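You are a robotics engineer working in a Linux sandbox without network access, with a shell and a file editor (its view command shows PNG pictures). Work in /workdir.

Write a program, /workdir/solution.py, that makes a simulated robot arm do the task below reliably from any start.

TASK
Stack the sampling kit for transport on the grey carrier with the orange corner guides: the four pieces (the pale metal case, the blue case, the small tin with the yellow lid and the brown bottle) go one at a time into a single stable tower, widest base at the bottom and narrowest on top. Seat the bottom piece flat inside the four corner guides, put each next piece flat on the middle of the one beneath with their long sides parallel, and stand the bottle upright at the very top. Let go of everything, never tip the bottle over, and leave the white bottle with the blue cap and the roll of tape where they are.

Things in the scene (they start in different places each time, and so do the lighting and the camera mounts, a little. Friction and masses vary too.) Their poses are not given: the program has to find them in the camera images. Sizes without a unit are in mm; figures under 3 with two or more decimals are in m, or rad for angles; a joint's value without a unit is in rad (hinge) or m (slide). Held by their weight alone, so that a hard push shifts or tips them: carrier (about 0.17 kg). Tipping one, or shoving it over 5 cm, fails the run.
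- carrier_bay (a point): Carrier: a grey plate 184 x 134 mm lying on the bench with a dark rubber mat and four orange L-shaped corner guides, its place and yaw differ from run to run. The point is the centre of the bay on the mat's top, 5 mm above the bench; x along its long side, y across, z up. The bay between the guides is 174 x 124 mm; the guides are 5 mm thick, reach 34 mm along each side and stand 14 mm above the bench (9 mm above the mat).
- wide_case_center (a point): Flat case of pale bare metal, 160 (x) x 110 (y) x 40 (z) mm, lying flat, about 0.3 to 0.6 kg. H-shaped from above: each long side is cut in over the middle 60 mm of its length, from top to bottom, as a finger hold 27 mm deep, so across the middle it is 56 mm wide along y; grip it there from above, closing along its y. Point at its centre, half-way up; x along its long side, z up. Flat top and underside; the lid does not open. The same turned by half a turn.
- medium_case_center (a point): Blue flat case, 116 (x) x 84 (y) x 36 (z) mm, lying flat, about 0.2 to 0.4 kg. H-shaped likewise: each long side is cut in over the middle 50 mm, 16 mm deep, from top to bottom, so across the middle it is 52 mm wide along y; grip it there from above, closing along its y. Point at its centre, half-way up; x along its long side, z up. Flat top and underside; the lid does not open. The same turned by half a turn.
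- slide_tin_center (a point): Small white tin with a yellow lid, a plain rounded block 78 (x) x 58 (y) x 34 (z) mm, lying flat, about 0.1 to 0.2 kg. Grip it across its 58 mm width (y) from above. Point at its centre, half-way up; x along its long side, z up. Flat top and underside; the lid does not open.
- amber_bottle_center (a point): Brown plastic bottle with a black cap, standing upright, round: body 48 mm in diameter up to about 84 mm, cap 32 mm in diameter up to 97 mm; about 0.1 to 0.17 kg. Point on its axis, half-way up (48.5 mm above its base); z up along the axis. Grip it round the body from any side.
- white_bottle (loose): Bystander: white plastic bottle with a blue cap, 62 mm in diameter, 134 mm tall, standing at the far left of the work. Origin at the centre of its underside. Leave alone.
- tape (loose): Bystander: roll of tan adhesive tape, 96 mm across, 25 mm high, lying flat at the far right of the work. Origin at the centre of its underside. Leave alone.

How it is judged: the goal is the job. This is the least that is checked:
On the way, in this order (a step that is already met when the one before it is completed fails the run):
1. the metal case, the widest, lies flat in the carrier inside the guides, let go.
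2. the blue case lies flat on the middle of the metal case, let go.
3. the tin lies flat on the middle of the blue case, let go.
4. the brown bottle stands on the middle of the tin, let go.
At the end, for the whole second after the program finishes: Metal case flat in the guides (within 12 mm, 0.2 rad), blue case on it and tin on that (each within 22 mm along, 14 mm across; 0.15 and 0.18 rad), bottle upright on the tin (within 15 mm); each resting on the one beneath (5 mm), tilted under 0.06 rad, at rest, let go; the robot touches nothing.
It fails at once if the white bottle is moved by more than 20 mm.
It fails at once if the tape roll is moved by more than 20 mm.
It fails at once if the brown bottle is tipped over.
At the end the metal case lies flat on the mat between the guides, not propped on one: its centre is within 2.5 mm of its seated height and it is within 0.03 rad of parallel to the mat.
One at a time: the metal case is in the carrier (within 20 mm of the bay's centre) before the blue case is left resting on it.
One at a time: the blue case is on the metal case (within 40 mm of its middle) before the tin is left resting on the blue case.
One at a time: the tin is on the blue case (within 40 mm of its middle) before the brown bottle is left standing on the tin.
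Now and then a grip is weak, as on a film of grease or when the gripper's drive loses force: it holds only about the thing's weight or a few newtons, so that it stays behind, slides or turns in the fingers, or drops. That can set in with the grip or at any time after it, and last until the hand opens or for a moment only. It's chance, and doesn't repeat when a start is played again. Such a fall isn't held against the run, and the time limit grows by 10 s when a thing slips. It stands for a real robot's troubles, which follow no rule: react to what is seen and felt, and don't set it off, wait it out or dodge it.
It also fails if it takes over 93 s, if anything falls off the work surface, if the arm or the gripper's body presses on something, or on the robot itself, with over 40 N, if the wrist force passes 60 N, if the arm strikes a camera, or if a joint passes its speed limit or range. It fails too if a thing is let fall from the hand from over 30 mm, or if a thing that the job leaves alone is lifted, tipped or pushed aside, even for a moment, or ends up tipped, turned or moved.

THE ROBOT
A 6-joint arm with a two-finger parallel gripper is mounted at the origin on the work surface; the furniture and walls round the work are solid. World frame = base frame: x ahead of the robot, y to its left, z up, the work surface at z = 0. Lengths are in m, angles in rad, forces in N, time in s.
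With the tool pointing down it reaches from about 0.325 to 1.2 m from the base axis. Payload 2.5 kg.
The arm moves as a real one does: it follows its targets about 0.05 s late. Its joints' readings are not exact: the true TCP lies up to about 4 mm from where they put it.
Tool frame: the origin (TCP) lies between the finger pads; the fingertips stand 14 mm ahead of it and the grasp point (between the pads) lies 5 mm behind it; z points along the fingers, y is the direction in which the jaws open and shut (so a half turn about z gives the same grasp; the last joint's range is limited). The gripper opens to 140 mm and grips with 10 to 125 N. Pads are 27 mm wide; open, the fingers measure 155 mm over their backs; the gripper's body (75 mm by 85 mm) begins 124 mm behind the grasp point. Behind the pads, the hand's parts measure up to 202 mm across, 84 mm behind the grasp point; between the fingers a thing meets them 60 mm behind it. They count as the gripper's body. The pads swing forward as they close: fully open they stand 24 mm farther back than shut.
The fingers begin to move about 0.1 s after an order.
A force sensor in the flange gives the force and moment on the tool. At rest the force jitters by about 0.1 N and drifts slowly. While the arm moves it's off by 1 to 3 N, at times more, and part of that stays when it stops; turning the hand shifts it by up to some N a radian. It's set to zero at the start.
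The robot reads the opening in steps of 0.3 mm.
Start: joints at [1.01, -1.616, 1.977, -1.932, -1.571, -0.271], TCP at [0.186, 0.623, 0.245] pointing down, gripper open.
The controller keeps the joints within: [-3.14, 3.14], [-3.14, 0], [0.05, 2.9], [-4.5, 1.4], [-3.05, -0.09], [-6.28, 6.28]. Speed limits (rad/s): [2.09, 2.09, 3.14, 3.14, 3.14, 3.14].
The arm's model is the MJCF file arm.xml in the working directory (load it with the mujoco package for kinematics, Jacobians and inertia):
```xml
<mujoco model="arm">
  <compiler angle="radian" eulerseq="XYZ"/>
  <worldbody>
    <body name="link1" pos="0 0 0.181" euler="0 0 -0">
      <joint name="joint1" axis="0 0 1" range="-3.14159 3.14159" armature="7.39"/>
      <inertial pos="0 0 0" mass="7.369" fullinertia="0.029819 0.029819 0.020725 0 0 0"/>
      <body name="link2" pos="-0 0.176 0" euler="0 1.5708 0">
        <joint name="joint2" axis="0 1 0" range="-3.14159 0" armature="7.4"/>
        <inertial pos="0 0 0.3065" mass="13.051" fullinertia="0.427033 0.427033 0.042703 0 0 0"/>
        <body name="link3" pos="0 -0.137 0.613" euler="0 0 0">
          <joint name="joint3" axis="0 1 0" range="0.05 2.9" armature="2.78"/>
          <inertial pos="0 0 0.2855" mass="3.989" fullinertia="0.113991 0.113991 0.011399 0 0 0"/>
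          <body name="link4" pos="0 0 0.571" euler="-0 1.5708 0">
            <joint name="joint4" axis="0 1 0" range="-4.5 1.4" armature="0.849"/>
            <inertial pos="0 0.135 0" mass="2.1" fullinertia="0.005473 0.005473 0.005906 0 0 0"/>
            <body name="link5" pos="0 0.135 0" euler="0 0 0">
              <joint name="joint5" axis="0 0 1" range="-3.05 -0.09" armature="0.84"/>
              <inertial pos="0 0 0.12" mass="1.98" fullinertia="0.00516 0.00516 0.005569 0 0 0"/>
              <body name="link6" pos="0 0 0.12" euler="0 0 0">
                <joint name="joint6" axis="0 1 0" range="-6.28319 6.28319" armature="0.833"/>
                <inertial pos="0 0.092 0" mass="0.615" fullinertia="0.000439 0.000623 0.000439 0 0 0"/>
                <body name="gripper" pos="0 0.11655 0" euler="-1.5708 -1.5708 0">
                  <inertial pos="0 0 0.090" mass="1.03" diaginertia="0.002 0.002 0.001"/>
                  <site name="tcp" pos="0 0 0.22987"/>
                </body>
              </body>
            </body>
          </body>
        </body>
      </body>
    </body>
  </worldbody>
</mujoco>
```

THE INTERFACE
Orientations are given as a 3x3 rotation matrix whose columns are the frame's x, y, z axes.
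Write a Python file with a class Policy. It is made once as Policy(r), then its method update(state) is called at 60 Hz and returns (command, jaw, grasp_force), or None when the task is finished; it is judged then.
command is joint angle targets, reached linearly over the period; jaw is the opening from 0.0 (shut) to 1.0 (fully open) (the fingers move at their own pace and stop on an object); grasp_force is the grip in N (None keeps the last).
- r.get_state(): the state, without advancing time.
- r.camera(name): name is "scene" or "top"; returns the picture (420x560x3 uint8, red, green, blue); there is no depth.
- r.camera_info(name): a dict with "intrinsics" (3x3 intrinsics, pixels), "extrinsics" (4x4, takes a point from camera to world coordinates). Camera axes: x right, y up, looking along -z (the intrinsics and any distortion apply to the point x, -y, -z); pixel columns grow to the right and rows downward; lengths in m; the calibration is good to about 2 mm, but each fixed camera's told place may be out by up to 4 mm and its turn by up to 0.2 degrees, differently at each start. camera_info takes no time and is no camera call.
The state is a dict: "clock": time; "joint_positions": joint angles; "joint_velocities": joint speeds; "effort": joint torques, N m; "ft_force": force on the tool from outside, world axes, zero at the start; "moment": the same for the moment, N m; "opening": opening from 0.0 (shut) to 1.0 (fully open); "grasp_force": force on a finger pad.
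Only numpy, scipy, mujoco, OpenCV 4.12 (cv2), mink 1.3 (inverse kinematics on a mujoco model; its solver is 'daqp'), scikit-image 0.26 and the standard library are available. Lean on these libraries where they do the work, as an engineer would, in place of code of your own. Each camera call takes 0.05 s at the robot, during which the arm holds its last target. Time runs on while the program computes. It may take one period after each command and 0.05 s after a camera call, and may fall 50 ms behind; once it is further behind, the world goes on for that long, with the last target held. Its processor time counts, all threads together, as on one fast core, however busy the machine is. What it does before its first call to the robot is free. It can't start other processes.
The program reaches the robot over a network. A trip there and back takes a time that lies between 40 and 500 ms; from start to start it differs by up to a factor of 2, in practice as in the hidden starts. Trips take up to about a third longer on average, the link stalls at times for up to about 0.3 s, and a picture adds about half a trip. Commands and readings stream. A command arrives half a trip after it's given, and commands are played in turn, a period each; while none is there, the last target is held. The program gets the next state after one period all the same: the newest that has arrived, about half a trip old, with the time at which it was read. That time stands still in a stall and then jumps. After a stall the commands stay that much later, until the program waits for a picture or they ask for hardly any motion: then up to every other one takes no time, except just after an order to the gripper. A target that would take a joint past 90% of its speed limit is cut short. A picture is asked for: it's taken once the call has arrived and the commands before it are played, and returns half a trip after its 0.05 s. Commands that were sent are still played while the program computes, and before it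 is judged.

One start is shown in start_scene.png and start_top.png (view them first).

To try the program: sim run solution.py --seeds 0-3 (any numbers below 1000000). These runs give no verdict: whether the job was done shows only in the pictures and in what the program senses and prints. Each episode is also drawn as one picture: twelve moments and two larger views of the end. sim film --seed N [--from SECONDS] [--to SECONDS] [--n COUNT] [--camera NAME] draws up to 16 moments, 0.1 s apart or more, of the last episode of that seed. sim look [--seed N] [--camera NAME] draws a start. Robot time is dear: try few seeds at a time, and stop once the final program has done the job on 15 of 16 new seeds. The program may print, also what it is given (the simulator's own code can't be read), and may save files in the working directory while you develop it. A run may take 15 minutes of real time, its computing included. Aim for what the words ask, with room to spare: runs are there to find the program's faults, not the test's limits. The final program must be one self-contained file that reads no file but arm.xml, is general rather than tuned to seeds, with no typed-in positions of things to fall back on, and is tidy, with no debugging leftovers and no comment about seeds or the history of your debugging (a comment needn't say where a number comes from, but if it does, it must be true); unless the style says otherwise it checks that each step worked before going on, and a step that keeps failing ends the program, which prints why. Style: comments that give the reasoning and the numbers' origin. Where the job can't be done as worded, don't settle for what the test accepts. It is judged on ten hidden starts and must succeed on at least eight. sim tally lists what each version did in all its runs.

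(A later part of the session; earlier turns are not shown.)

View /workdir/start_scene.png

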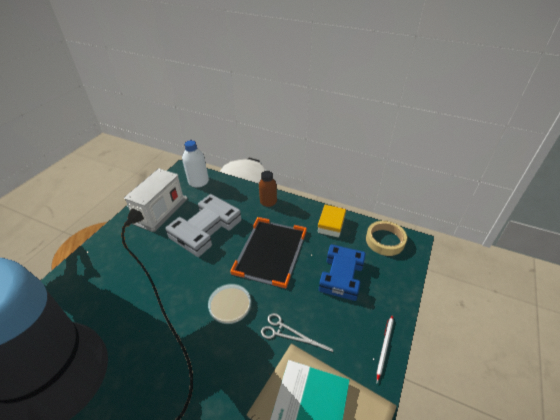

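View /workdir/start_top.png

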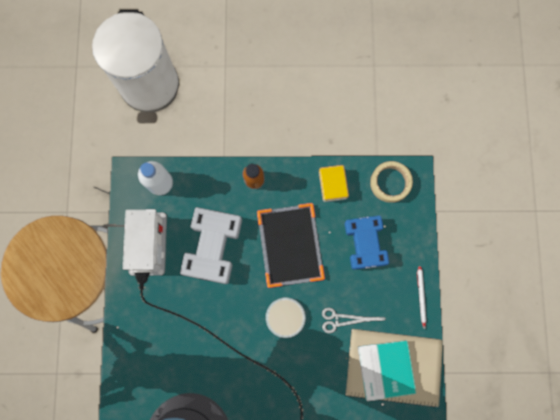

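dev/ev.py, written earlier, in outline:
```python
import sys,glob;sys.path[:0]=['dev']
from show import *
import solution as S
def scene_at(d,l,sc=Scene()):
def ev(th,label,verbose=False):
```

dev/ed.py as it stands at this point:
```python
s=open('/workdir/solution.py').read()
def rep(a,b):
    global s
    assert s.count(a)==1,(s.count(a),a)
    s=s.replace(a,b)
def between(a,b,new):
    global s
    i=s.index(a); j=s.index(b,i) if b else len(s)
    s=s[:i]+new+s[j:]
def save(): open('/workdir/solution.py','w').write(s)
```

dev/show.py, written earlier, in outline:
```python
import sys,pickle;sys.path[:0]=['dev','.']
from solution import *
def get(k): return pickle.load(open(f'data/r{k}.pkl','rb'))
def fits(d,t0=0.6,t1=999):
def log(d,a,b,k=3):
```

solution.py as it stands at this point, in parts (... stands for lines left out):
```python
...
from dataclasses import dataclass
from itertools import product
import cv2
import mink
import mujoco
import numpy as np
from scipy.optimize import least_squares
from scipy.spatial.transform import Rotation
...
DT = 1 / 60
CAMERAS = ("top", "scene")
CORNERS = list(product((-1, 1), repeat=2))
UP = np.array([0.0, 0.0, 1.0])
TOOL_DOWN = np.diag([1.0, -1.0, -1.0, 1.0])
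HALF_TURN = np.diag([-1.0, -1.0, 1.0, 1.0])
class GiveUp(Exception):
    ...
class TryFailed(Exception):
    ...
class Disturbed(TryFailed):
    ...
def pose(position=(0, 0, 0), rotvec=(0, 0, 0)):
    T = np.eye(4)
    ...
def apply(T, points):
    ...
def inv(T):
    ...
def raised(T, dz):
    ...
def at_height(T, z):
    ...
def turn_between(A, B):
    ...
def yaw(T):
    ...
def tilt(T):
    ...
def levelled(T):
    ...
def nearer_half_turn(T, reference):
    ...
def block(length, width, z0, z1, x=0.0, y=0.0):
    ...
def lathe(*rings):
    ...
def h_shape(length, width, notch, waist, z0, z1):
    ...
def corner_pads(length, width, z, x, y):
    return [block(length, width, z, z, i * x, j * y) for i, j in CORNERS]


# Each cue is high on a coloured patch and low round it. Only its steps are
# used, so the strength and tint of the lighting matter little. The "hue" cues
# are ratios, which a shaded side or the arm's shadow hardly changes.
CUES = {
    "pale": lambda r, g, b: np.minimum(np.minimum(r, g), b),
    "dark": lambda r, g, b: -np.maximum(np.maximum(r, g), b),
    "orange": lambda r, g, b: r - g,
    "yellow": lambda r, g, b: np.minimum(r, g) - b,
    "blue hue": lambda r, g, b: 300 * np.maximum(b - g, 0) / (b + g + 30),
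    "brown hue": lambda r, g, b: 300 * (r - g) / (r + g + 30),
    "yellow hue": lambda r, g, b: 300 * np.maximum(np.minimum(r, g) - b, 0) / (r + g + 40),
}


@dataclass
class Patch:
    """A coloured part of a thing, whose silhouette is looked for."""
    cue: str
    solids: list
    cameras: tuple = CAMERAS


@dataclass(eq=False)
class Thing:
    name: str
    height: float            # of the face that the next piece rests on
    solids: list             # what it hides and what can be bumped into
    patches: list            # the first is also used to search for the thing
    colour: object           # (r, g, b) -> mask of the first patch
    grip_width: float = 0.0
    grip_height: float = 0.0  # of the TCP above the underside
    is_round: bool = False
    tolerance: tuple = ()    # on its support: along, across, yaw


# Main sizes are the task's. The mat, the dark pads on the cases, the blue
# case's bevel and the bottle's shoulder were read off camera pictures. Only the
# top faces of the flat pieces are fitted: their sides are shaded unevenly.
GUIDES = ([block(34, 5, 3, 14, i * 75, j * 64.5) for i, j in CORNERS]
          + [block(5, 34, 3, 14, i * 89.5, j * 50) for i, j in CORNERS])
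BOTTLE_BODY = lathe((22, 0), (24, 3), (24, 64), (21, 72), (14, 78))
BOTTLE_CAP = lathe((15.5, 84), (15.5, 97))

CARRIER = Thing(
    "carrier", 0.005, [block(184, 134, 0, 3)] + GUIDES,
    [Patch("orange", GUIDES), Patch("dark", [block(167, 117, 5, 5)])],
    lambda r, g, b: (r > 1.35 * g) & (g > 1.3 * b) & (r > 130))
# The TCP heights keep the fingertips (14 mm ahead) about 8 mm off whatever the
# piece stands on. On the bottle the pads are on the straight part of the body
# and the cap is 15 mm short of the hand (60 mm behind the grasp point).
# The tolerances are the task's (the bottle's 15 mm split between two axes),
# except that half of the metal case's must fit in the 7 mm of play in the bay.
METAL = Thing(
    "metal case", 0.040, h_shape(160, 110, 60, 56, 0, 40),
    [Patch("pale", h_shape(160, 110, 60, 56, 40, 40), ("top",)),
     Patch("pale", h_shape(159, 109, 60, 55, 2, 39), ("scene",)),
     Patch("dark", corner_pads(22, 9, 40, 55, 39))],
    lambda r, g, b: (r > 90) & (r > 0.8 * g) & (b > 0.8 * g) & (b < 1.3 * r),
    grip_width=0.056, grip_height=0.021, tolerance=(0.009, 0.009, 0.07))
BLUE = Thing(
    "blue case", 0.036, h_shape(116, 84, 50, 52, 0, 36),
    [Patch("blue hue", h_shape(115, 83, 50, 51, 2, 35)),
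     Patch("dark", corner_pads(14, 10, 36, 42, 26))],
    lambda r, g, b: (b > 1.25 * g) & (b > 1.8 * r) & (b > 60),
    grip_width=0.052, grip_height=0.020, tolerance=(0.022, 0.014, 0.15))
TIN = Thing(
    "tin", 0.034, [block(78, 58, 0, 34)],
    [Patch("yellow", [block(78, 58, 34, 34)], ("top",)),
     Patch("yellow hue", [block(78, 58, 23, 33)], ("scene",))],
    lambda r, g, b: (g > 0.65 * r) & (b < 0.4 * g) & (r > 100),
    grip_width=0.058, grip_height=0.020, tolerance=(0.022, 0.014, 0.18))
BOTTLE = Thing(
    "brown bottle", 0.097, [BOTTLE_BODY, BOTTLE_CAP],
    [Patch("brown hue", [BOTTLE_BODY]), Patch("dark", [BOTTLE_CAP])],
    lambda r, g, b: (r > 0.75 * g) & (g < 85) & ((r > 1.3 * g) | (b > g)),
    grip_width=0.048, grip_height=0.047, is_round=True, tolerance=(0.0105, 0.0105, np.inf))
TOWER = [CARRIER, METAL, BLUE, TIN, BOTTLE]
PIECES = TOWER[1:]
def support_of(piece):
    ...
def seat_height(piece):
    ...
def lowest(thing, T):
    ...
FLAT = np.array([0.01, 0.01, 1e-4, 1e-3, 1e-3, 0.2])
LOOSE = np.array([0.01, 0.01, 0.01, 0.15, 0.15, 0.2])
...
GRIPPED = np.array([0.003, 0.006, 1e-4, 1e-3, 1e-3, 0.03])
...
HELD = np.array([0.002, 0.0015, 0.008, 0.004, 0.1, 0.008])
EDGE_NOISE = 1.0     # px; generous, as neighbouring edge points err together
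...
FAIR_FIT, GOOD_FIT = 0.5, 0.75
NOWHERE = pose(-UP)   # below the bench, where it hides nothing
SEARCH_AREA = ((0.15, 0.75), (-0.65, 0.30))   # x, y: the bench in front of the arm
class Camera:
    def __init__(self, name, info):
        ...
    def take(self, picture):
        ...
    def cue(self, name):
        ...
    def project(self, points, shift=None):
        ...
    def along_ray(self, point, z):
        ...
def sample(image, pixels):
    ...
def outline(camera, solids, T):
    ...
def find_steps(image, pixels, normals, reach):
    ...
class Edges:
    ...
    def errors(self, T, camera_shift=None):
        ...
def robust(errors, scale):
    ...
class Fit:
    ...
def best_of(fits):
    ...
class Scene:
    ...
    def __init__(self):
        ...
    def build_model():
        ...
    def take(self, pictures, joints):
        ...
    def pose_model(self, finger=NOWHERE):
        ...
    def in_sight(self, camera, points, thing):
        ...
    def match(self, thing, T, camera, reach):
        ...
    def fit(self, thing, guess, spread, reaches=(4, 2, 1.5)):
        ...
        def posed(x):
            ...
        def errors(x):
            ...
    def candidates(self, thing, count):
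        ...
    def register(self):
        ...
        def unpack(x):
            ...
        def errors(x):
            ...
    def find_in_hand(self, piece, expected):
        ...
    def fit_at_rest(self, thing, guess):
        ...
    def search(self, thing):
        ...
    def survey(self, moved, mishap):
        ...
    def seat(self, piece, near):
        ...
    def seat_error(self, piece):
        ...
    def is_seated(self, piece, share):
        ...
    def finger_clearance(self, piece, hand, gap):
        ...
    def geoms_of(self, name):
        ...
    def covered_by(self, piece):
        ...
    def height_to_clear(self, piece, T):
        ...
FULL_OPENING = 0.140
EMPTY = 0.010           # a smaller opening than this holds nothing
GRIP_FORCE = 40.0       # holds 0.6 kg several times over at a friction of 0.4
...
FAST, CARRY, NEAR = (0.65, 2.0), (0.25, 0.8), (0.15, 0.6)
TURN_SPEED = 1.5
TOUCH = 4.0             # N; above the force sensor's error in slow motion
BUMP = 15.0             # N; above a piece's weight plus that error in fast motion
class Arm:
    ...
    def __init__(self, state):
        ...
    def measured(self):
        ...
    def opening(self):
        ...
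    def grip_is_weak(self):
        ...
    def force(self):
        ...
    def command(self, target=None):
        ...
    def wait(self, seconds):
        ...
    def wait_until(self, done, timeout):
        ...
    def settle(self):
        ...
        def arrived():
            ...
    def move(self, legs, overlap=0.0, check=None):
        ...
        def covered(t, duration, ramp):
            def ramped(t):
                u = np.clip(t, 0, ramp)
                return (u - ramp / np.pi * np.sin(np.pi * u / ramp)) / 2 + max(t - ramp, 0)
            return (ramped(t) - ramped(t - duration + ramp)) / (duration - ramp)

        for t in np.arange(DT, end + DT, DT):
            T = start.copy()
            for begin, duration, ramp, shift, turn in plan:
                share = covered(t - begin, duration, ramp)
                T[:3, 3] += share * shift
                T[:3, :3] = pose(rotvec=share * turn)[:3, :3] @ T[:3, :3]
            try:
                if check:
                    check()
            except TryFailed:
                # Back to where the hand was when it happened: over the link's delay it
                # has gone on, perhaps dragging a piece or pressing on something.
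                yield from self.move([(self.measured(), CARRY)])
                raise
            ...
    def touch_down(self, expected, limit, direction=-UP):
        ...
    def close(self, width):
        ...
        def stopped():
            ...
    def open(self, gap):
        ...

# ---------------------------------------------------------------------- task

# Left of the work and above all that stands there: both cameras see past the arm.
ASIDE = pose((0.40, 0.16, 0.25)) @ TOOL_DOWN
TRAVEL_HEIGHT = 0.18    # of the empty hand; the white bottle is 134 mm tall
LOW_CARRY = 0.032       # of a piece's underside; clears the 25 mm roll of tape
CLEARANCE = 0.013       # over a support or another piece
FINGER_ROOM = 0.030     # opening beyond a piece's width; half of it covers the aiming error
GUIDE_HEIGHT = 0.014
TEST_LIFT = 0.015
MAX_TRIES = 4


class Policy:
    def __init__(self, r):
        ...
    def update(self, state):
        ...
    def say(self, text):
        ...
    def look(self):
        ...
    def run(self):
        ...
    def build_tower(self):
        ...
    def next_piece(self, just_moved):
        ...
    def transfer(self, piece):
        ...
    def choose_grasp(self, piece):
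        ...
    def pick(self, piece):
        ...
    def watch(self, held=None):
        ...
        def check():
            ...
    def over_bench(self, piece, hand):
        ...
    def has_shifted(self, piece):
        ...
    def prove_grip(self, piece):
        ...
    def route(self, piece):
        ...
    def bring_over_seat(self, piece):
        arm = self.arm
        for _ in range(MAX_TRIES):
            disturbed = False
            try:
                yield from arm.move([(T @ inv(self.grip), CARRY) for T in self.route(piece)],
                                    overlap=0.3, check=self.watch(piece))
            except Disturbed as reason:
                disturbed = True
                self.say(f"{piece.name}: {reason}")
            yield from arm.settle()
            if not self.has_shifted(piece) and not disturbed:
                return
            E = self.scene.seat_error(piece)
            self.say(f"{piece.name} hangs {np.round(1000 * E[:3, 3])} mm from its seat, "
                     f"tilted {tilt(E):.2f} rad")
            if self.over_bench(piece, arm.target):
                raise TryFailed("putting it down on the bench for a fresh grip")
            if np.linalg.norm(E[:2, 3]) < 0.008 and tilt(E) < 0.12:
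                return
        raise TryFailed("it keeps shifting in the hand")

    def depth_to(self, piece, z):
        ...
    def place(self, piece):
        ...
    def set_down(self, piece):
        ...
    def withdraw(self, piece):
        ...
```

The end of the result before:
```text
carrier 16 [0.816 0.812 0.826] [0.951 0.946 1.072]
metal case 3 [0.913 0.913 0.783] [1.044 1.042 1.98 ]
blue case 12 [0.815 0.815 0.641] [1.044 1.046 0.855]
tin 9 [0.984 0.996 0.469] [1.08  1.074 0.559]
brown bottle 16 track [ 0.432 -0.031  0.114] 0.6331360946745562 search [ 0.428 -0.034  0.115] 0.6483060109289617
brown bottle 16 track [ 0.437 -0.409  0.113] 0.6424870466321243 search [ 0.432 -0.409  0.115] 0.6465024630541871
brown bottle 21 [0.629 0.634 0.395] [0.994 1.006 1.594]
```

```bash
cd /workdir; cat > dev/e4.py <<'E'
from ev import *
def go(label):
    A={'bench':[],'tin':[],'held':[]}
    for d in RUNS:
        for i,l in enumerate(d['looks'][1:],1):
            if not l['fits']: continue
            sc=scene_at(d,l);T=sc.poses[BOTTLE]
            if l['hand'][1,3]>0.1:
                if T[2,3]<.01 and i>5: continue
                k='bench' if T[2,3]<.01 else 'tin'; T=at_height(levelled(T),0 if k=='bench' else .115); sp=LOOSE
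            elif l['fits'][0][0]==BOTTLE.name:
                f=l['fits'][0]
                if f[2][2]<1e-3: hz=l['hand'][2,3]-f[1][2,3]
                T=at_height(levelled(f[3]),l['hand'][2,3]-hz);k='held';sp=HELD
            else: continue
            f=sc.fit(BOTTLE,T,FLAT); g=sc.fit(BOTTLE,f.pose,sp)
            A[k].append((f.quality,g.quality,1000*abs(g.pose[2,3]-f.pose[2,3]),tilt(g.pose)))
    print(f'{label:14}',*[f"{k} q {np.min(v,0)[:2].round(2)} mean {np.mean(v,0)[0]:.2f} err {np.max(v,0)[2:]} |" for k,v in A.items()])
go('now')
for a in (.35,.5,.65):
    CUES['br']=lambda r,g,b,a=a:a*r-g
    BOTTLE.patches=[Patch('br',[BOTTLE_BODY]),Patch('dark',[BOTTLE_CAP])]; go(f'{a} +cap')
    BOTTLE.patches=[Patch('br',[BOTTLE_BODY,BOTTLE_CAP])]; go(f'{a} union')
    BOTTLE.patches=[Patch('br',[lathe((21,0),(23.3,3),(23.3,64),(20.5,72),(14,78))]),Patch('dark',[BOTTLE_CAP])]; go(f'{a} thin +cap')
E
python dev/e4.py
```

```text
now            bench q [0.84 0.89] mean 0.89 err [1.65  0.031] | tin q [0.55 0.61] mean 0.61 err [2.572 0.059] | held q [0.63 0.7 ] mean 0.78 err [1.415 0.072] |
0.35 +cap      bench q [0.83 0.86] mean 0.88 err [1.528 0.029] | tin q [0.67 0.72] mean 0.73 err [1.698 0.032] | held q [0.55 0.57] mean 0.65 err [1.11  0.058] |
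0.35 union     bench q [0.89 0.89] mean 0.94 err [1.433 0.04 ] | tin q [0.76 0.75] mean 0.83 err [5.008 0.059] | held q [0.56 0.59] mean 0.69 err [1.39  0.047] |
0.35 thin +cap bench q [0.78 0.82] mean 0.85 err [1.696 0.041] | tin q [0.68 0.72] mean 0.77 err [1.982 0.021] | held q [0.56 0.55] mean 0.65 err [1.114 0.042] |
0.5 +cap       bench q [0.84 0.86] mean 0.89 err [1.536 0.023] | tin q [0.65 0.69] mean 0.73 err [1.77  0.031] | held q [0.57 0.59] mean 0.67 err [1.062 0.059] |
0.5 union      bench q [0.92 0.91] mean 0.96 err [1.373 0.033] | tin q [0.75 0.72] mean 0.83 err [4.293 0.045] | held q [0.59 0.62] mean 0.71 err [1.394 0.048] |
0.5 thin +cap  bench q [0.82 0.86] mean 0.87 err [1.763 0.035] | tin q [0.65 0.7 ] mean 0.75 err [1.978 0.02 ] | held q [0.57 0.55] mean 0.66 err [1.015 0.045] |
0.65 +cap      bench q [0.87 0.88] mean 0.90 err [1.656 0.023] | tin q [0.63 0.68] mean 0.71 err [1.824 0.03 ] | held q [0.62 0.63] mean 0.71 err [1.108 0.061] |
0.65 union     bench q [0.93 0.93] mean 0.97 err [1.397 0.026] | tin q [0.71 0.69] mean 0.81 err [3.269 0.034] | held q [0.67 0.66] mean 0.77 err [1.324 0.051] |
0.65 thin +cap bench q [0.83 0.88] mean 0.89 err [1.826 0.03 ] | tin q [0.63 0.67] mean 0.73 err [1.997 0.022] | held q [0.61 0.64] mean 0.72 err [0.816 0.045] |
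```

```bash
cd /workdir; PYTHONPATH=dev python - <<'E'
from ed import *
rep('''    "brown hue": lambda r, g, b: 300 * (r - g) / (r + g + 30),\n''','')
rep('''    "yellow": lambda''','''    "brown": lambda r, g, b: 0.65 * r - g,   # weighted to stand out on green and on yellow
    "yellow": lambda''')
rep('[Patch("brown hue", [BOTTLE_BODY]), Patch("dark", [BOTTLE_CAP])]','[Patch("brown", [BOTTLE_BODY, BOTTLE_CAP])]')
save()
E
cat > dev/inject.py <<'E'

_Q=Policy
class Policy(_Q):
    """Drops pieces on purpose when they are DROP[name] m from their seat."""
    piece=None; left=0
    def bring_over_seat(s,piece):
        s.piece=piece
        try: yield from super().bring_over_seat(piece)
        finally: s.piece=None
    def update(s,st):
        o=super().update(st)
        if o is None: return o
        p=s.piece
        if p and p.name in DROP and np.linalg.norm(s.arm.target[:2,3]-s.scene.poses[CARRIER][:2,3])<DROP[p.name]:
            del DROP[p.name]; s.left=18; s.w=p.grip_width; s.say('INJECT')
        if s.left>0:
            s.left-=1; return o[0],(s.w+0.003)/0.14,o[2]
        return o
E
cat > dev/inj.sh <<'E'
cd /workdir; (cat solution.py dev/hook.py; echo "DROP=$2"; cat dev/inject.py) > dev/dbg_inj.py; sim run dev/dbg_inj.py --seeds $1
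E
sh dev/inj.sh 0 "{'metal case':0.05,'blue case':0.09}"
```

```text
seed 0: stopped at 7.75 s: the force at the wrist passed 60 N (7.75 s, 0.48 s of it while the program computed)
  peaks (forces smoothed over 0.04 s; joint_speed as a share of its limit): {'wrist_N': 64.41, 'joint_speed': 0.71}
  printed:
      7.2 s: INJECT
seed 0 drawn, picture: /workdir/pics/film_20_0.png
1 run
```

```bash
cd /workdir; sim film --seed 0 --from 7.0 --to 7.75 --n 8 --camera scene
```

```text
picture: /workdir/pics/part_0_0.png
```

View /workdir/pics/part_0_0.png

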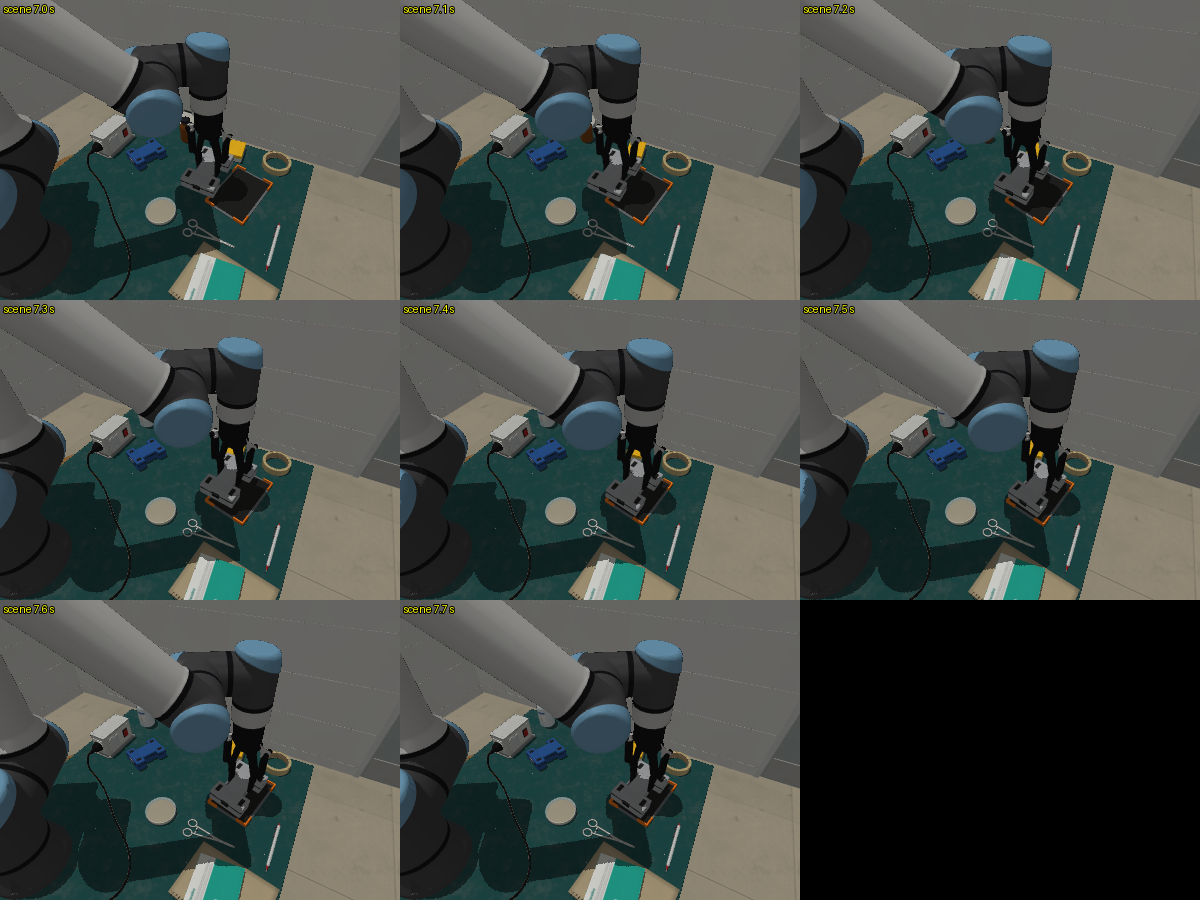

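```bash
cd /workdir; PYTHONPATH=dev python - <<'E'
from ed import *
rep('''CLEARANCE = 0.013       # over a support or another piece
''','''# A piece can slide about this far down the pads before the fingers' opening tells.
# Carried this far above other things, it cannot plough into them unnoticed.
CLEARANCE = 0.028
''')
rep('''                # Back to where the hand was when it happened: over the link's delay it
                # has gone on, perhaps dragging a piece or pressing on something.
                yield from self.move([(self.measured(), CARRY)])
''','''                # Back to where the hand was when it happened, though never downward: over
                # the link's delay it has gone on, perhaps dragging or pressing something.
                back = self.measured()
                yield from self.move([(at_height(back, max(back[2, 3], self.target[2, 3])), CARRY)])
''')
rep('''            if np.linalg.norm(E[:2, 3]) < 0.008 and tilt(E) < 0.12:
                return
''','''            # Close enough to set down as it is? A weak grip will not stand another lift.
            if np.linalg.norm(E[:2, 3]) < (0.015 if arm.grip_is_weak() else 0.004) and tilt(E) < 0.12:
                return
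''')
save()
E
sh dev/inj.sh 0 "{'metal case':0.07,'blue case':0.10}"; sh dev/inj.sh 4 "{'tin':0.075,'brown bottle':0.155}"
```

```text
seed 0: ran (73.21 s, 1.3 s of it while the program computed)
  peaks (forces smoothed over 0.04 s; joint_speed as a share of its limit): {'wrist_N': 12.92, 'joint_speed': 0.78}
  printed:
      7.0 s: INJECT
      7.6 s: metal case: slipping out of the fingers
      8.1 s: metal case: not seen in the hand
     10.4 s: metal case is [  3.5 -31.    4.5] mm from its seat, turned 0.068 and tilted 0.099 rad
     23.7 s: metal case is [-1.8 -1.   0. ] mm from its seat, turned -0.005 and tilted 0.000 rad
     30.4 s: INJECT
     31.4 s: blue case: it fell out of the hand
     33.8 s: blue case is [  -0.3 -115.4  -45. ] mm from its seat, turned 0.013 and tilted 0.000 rad
     46.9 s: blue case is [-1.9 -1.1  0. ] mm from its seat, turned -0.003 and tilted 0.000 rad
     58.6 s: tin is [0.8 0.6 0. ] mm from its seat, turned 0.004 and tilted 0.000 rad
     71.5 s: brown bottle is [-0.9  0.2  0. ] mm from its seat, turned -0.000 and tilted 0.000 rad
     71.5 s: done: the tower stands
    LOG 286994
seed 0 drawn, picture: /workdir/pics/film_21_0.png
1 run
seed 4: ran (60.36 s, 1.21 s of it while the program computed)
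  peaks (forces smoothed over 0.04 s; joint_speed as a share of its limit): {'wrist_N': 9.85, 'joint_speed': 0.73}
  printed:
     12.3 s: metal case is [0.3 0.2 0. ] mm from its seat, turned -0.003 and tilted 0.000 rad
     16.5 s: blue case: it slipped on lifting
     19.2 s: blue case is [  62.  -363.6  -45. ] mm from its seat, turned 0.160 and tilted 0.000 rad
     31.0 s: blue case is [-0.4  0.   0. ] mm from its seat, turned -0.003 and tilted 0.000 rad
     38.1 s: INJECT
     39.1 s: tin: slipping out of the fingers
     39.4 s: tin: it fell out of the hand
     41.0 s: tin is [-24.4  31.2   0. ] mm from its seat, turned -0.029 and tilted 0.000 rad
     49.9 s: tin is [ 0.3 -0.4  0. ] mm from its seat, turned -0.004 and tilted 0.000 rad
     55.5 s: INJECT
     56.3 s: brown bottle: slipping out of the fingers
     56.6 s: brown bottle: it fell out of the hand
     58.5 s: giving up: the brown bottle is nowhere to be seen the right way up
    LOG 291024
seed 4 drawn, picture: /workdir/pics/film_22_4.png
1 run
```

View /workdir/pics/film_22_4.png

```bash
cd /workdir; python -c "
import sys;sys.path[:0]=['dev']
from show import *
d=get(286994);log(d,7,8.6,5)
d=get(291024);fits(d,14,17);log(d,15,17,6);log(d,54.5,57,4)
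"; sim film --seed 4 --from 55.4 --to 56.9 --n 12 --camera scene
```

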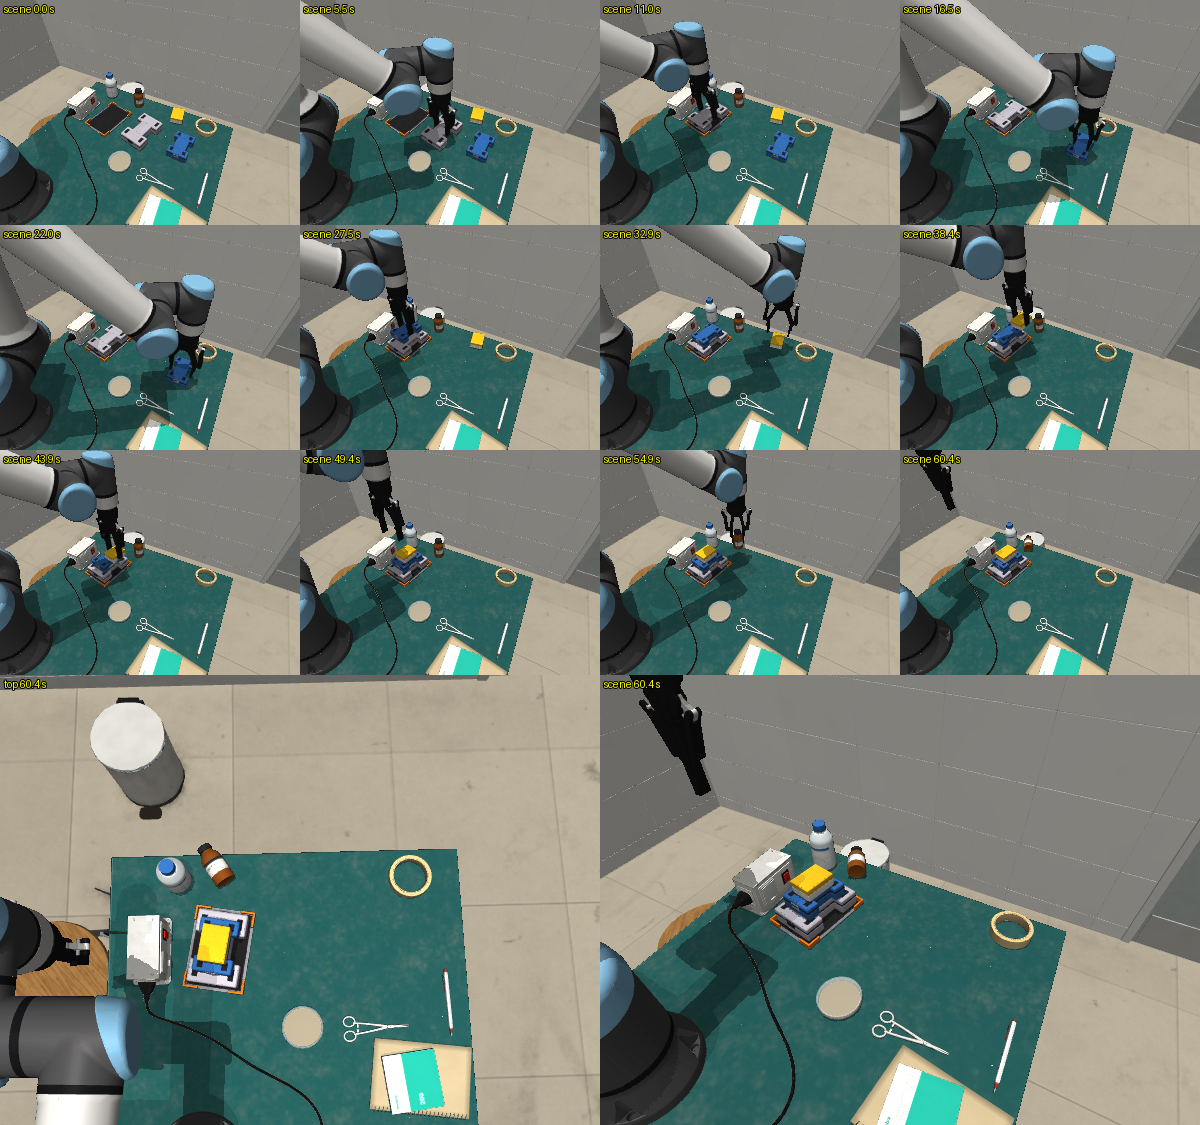

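```text
7.01 [ 433.7 -314.5   62.5] lag [ -0.4 -32.5   0.3] F [ 6.8 -8.3 -4.6] M [-0.27 -0.22 -0.09] [54.6 40.4  0. ]
7.10 [ 433.2 -337.4   62.5] lag [ -0.3 -29.1   0.3] F [ 7.2 -7.3 -3.9] M [-0.26 -0.21 -0.09] [54.6 40.4  0. ]
7.18 [ 433.  -357.9   62.7] lag [ -0.4 -24.4   0.2] F [ 6.6 -7.9  0.5] M [-0.37 -0.25 -0.1 ] [59.  0.  0.]
7.26 [ 432.8 -373.5   62.9] lag [ -0.4 -19.4  -0. ] F [ 7.  -7.3 -0.3] M [-0.24 -0.27 -0.1 ] [59.  0.  0.]
7.35 [ 432.5 -387.9   62.9] lag [ -0.2 -10.4  -0. ] F [  8.  -10.2   0.6] M [-0.48 -0.22 -0.11] [59.  0.  0.]
7.43 [ 432.4 -396.1   62.9] lag [-0.1 -3.7 -0.1] F [  7.1 -10.2  -0.6] M [-0.51 -0.23 -0.12] [59.  0.  0.]
7.52 [ 432.3 -399.5   62.9] lag [ 0.   0.3 -0. ] F [ 7.7 -9.2 -0.2] M [-0.39 -0.25 -0.1 ] [40.7  0.   0. ]
8.03 [ 432.3 -398.6   62.9] lag [ 0. -0.  0.] F [ 7.6 -8.7 -0.5] M [-0.29 -0.25 -0.11] [0. 0. 0.]
8.11 [ 432.3 -398.6   62.9] lag [-0. -0.  0.] F [ 7.9 -8.5 -0.6] M [-0.27 -0.25 -0.1 ] [0. 0. 0.]
8.20 [ 432.3 -398.6   62.9] lag [0.  0.  1.3] F [ 7.8 -8.6 -0.6] M [-0.28 -0.25 -0.11] [0. 0. 0.]
8.28 [ 432.3 -398.5   63.3] lag [ 0.1 -0.1  6.6] F [ 7.6 -8.6 -1.2] M [-0.28 -0.23 -0.11] [0. 0. 0.]
8.36 [ 432.2 -398.4   66. ] lag [ 0.2 -0.2 14.6] F [  6.9 -10.7  -1.7] M [-0.33 -0.23 -0.1 ] [0. 0. 0.]
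8.44 [ 432.1 -398.3   73.9] lag [ 0.2 -0.3 19.7] F [ 6.2 -9.9 -1.8] M [-0.31 -0.22 -0.1 ] [0. 0. 0.]
8.53 [ 432.2 -398.4   86.1] lag [ 0.1 -0.2 18.4] F [ 6.5 -8.6 -1.8] M [-0.34 -0.21 -0.1 ] [0. 0. 0.]
look 5 15.8 hand [ 436.1 -408.6   20.3]
    blue case [ 435.7 -410.1    0. ] d [ 0.  -0.5  0. ] [-0.     0.     0.011] tilt 0.000 q 0.99
look 6 16.5 hand [ 436.1 -408.4   35.2]
    blue case [ 435.4 -410.1    0.5] d [ -0.3  -0.2 -14.4] [-0.    -0.001 -0.   ] tilt 0.001 q 0.99
15.03 [ 435.8 -408.1   20. ] lag [ 0.2 -0.2  0. ] F [ 1.1  4.6 -0.4] M [ 0.15 -0.01 -0.05] [82.  0. 82.]
15.12 [ 435.9 -408.2   19.8] lag [ 0.1 -0.1  0.2] F [1.  4.9 0.3] M [ 0.15 -0.02 -0.03] [82.   0.  75.3]
15.22 [ 436.  -408.3   20. ] lag [ 0. -0.  0.] F [0.9 5.  0.1] M [ 0.17 -0.02 -0.04] [80.2  0.  67.3]
15.32 [ 436.  -408.3   20. ] lag [ 0. -0.  0.] F [1.4 4.9 0. ] M [ 0.16 -0.02 -0.03] [73.2  0.  59.3]
15.43 [ 436.  -408.3   20. ] lag [-0.  0. -0.] F [1.1 5.  0.1] M [ 0.16 -0.02 -0.04] [64.3  0.  51.3]
15.53 [ 436.  -408.3   20. ] lag [-0.  0. -0.] F [1.2 4.8 0.3] M [ 0.17 -0.02 -0.04] [56.3  0.   0. ]
15.62 [ 436.1 -408.6   20.3] lag [-0.2  0.3 -0.3] F [1.2 4.7 1.2] M [-0.   -0.08 -0.05] [50.4 39.9  0. ]
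15.72 [ 436.1 -408.6   20.3] lag [-0.2  0.3 -0.3] F [1.  5.  4.4] M [ 0.21  0.03 -0.04] [50.4 40.2  0. ]
15.98 [ 436.  -408.4   20.1] lag [-0.1  0.1  0.7] F [1.6 4.7 1.2] M [ 0.02 -0.11 -0.04] [51.6  6.4  0. ]
16.16 [ 436.  -408.4   20.1] lag [-0.1  0.1  6.3] F [ 1.6  4.8 -0.1] M [ 0.01 -0.11 -0.04] [51.6  6.3  0. ]
16.25 [ 435.8 -408.2   21.6] lag [ 0.1 -0.1 11.5] F [-0.4  4.3 -2. ] M [ 0.01  0.   -0.05] [51.6  6.1  0. ]
16.36 [ 435.8 -408.1   28.3] lag [ 0.1 -0.2  6.7] F [ 0.4  6.3 -1. ] M [ 0.39 -0.01 -0.04] [51.6  5.2  0. ]
16.46 [ 436.  -408.3   34.1] lag [-0.1  0.   0.9] F [1.2 6.4 0.4] M [ 0.39 -0.04 -0.05] [51.6  4.5  0. ]
16.78 [ 436.  -408.4   35.1] lag [-0.1  0.1 -0.1] F [1.6 5.7 0.7] M [ 0.03 -0.08 -0.04] [51.6  6.3 82. ]
16.88 [ 436.  -408.4   35.1] lag [-0.   0.1 -0.1] F [1.3 5.8 0.6] M [ 0.03 -0.07 -0.04] [51.6  6.3 82. ]
16.98 [ 436.  -408.3   35. ] lag [-0.  0. -0.] F [1.2 6.  0.4] M [ 0.21 -0.02 -0.05] [72.  0. 82.]
54.51 [ 593.5 -116.8   77.5] lag [-0.1  0.   1.5] F [-0.2  3.  -0.8] M [ 0.11  0.01 -0.02] [45.4 39.6  0. ]
54.58 [ 593.7 -116.8   79.2] lag [-0.2  0.1  0.3] F [ 0.3  3.3 -1.3] M [ 0.11 -0.01 -0.01] [45.4 39.6  0. ]
54.64 [ 593.4 -116.7   79.2] lag [ 0.  -0.   2.6] F [-0.3  3.6 -1.9] M [ 0.12  0.02 -0.01] [45.4 39.6  0. ]
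54.71 [ 593.2 -116.6   80.2] lag [ 0.2 -0.1  7. ] F [-0.   4.2 -1.9] M [ 0.12  0.   -0.01] [45.4 39.6  0. ]
54.77 [ 593.1 -116.6   83.6] lag [ 0.4 -0.2 12.5] F [-0.9  3.9 -3.1] M [ 0.11  0.01 -0.01] [45.4 39.6  0. ]
54.84 [ 593.  -116.5   90.3] lag [ 0.5 -0.2 17.9] F [-1.7  2.6 -3.3] M [ 0.11  0.03 -0.02] [45.4 39.6  0. ]
54.91 [ 593.  -116.5  100.5] lag [ 0.5 -0.2 22.2] F [-2.2  3.4 -2.7] M [ 0.1   0.01 -0.01] [45.4 39.6  0. ]
54.98 [ 593.  -116.6  113.8] lag [ 0.4 -0.2 24.6] F [-1.8  3.6 -2.5] M [ 0.13  0.02 -0.02] [45.4 39.6  0. ]
55.04 [ 593.2 -116.6  129.2] lag [ 0.3 -0.1 24.6] F [-0.1  3.  -4.3] M [ 0.1  -0.   -0.01] [45.4 39.6  0. ]
55.11 [ 593.3 -116.7  145.1] lag [ 0.1 -0.1 22.2] F [ 1.6  4.  -2.3] M [ 0.12 -0.02 -0.01] [45.4 39.6  0. ]
55.17 [ 593.5 -116.8  159.9] lag [-0.   0.  17.9] F [ 0.8  3.  -1.8] M [ 0.12  0.   -0.02] [45.4 39.6  0. ]
55.24 [ 593.6 -116.8  172.4] lag [-0.8  0.4 12.4] F [ 0.4  3.2 -1.6] M [ 0.12 -0.03 -0.01] [45.4 39.6  0. ]
55.30 [ 593.5 -116.8  180.6] lag [-3.3  1.6  8. ] F [-0.1  3.6 -0.5] M [ 0.1  -0.05 -0.01] [45.4 39.6  0. ]
55.38 [ 592.2 -116.2  187.2] lag [-7.1  3.5  2.7] F [ 1.   2.3 -0.2] M [ 0.02 -0.16 -0.  ] [45.4 39.6  0. ]
55.43 [ 589.1 -114.7  189.5] lag [-12.4   6.1   0.5] F [ 1.2  3.1 -1.7] M [ 0.03 -0.19 -0.02] [45.4 39.6  0. ]
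55.51 [ 581.8 -111.2  190.1] lag [-16.4   8.   -0.1] F [ 0.4  3.  -1.6] M [ 0.01 -0.21 -0.01] [45.4 39.6  0. ]
55.58 [ 572.  -106.5  190. ] lag [-20.3   9.9  -0. ] F [ 0.9  3.8 -1.8] M [ 0.02 -0.19 -0.02] [45.4 39.6  0. ]
55.63 [ 561.3 -101.2  189.9] lag [-24.3  11.8   0.1] F [1.1 3.1 1. ] M [ 0.04 -0.1  -0.01] [50.2  0.   0. ]
55.71 [545.3 -93.5 190. ] lag [-23.4  11.4   0. ] F [0.5 3.3 0.2] M [ 0.09 -0.04 -0.01] [51.  0.  0.]
55.77 [532.2 -87.2 190. ] lag [-25.3  12.3   0. ] F [0.3 3.  0.7] M [ 0.1  -0.01 -0.  ] [51.  0.  0.]
55.84 [515.3 -78.9 190. ] lag [-23.4  11.3   0. ] F [-0.6  3.1 -0.3] M [ 0.11 -0.03  0.  ] [51.  0.  0.]
55.91 [500.3 -71.7 190. ] lag [-23.   11.2  -0. ] F [0.1 3.7 0.7] M [ 0.11 -0.02 -0.01] [50.2  0.   0. ]
55.98 [485.3 -64.5 190. ] lag [-14.9   7.2  -0. ] F [0.5 2.6 1.1] M [ 0.14  0.03 -0.01] [34.8  0.   0. ]
56.04 [472.4 -58.1 189.9] lag [-0.5  0.1  0.1] F [-5.5  8.   0.3] M [ 0.67  0.89 -0.  ] [18.3  0.   0. ]
56.11 [470.5 -57.1 190. ] lag [ 6.  -3.1  0. ] F [-0.5  4.5  0.6] M [ 0.22  0.21 -0.01] [2.1 0.  0. ]
56.17 [473.4 -58.5 190.1] lag [ 9.3 -4.6 -0.1] F [-0.6  4.3 -0.5] M [ 0.19  0.17 -0.01] [0. 0. 0.]
56.24 [479.  -61.3 190.1] lag [ 9.1 -4.5 -0.1] F [0.1 4.1 0. ] M [ 0.13  0.08 -0.02] [0. 0. 0.]
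56.30 [484.5 -64.  190.1] lag [ 6.1 -3.  -0.1] F [-0.2  3.7 -0.9] M [ 0.09 -0.07 -0.02] [0. 0. 0.]
56.30 [484.5 -64.  190.1] lag [ 6.4 -3.1 -0.1] F [-0.2  3.7 -0.9] M [ 0.09 -0.07 -0.02] [0. 0. 0.]
56.30 [484.5 -64.  190.1] lag [ 6.4 -3.1 -0.1] F [-0.2  3.7 -0.9] M [ 0.09 -0.07 -0.02] [0. 0. 0.]
56.50 [489.8 -66.6 190. ] lag [ 1.1 -0.5  0. ] F [-0.   3.3 -0.7] M [ 0.13  0.01 -0.02] [0. 0. 0.]
56.58 [490.  -66.7 190. ] lag [ 0.9 -0.4  0. ] F [-0.5  3.3 -0.6] M [ 0.15  0.06 -0.01] [0. 0. 0.]
56.63 [490.8 -67.1 190. ] lag [ 0.1 -0.1 -0. ] F [ 0.5  2.6 -0.8] M [ 0.08 -0.05 -0.02] [0. 0. 0.]
56.71 [490.9 -67.2 190. ] lag [-0.   0.   0.6] F [ 0.1  2.9 -0.7] M [ 0.1  -0.   -0.01] [0. 0. 0.]
56.77 [490.9 -67.1 190. ] lag [-0.   0.   3.3] F [ 0.2  3.1 -0.8] M [ 0.1   0.   -0.02] [0. 0. 0.]
56.84 [490.8 -67.1 190.7] lag [ 0.1 -0.1  8.6] F [ 0.4  3.1 -1.7] M [ 0.1   0.01 -0.01] [0. 0. 0.]
56.91 [490.7 -67.  193.5] lag [ 0.2 -0.1 15.2] F [-0.2  3.6 -2.1] M [ 0.12 -0.01 -0.02] [0. 0. 0.]
56.98 [490.6 -67.  199.5] lag [ 0.3 -0.1 21.2] F [ 0.   3.5 -2.3] M [ 0.12 -0.02 -0.01] [0. 0. 0.]
picture: /workdir/pics/part_1_4.png
```

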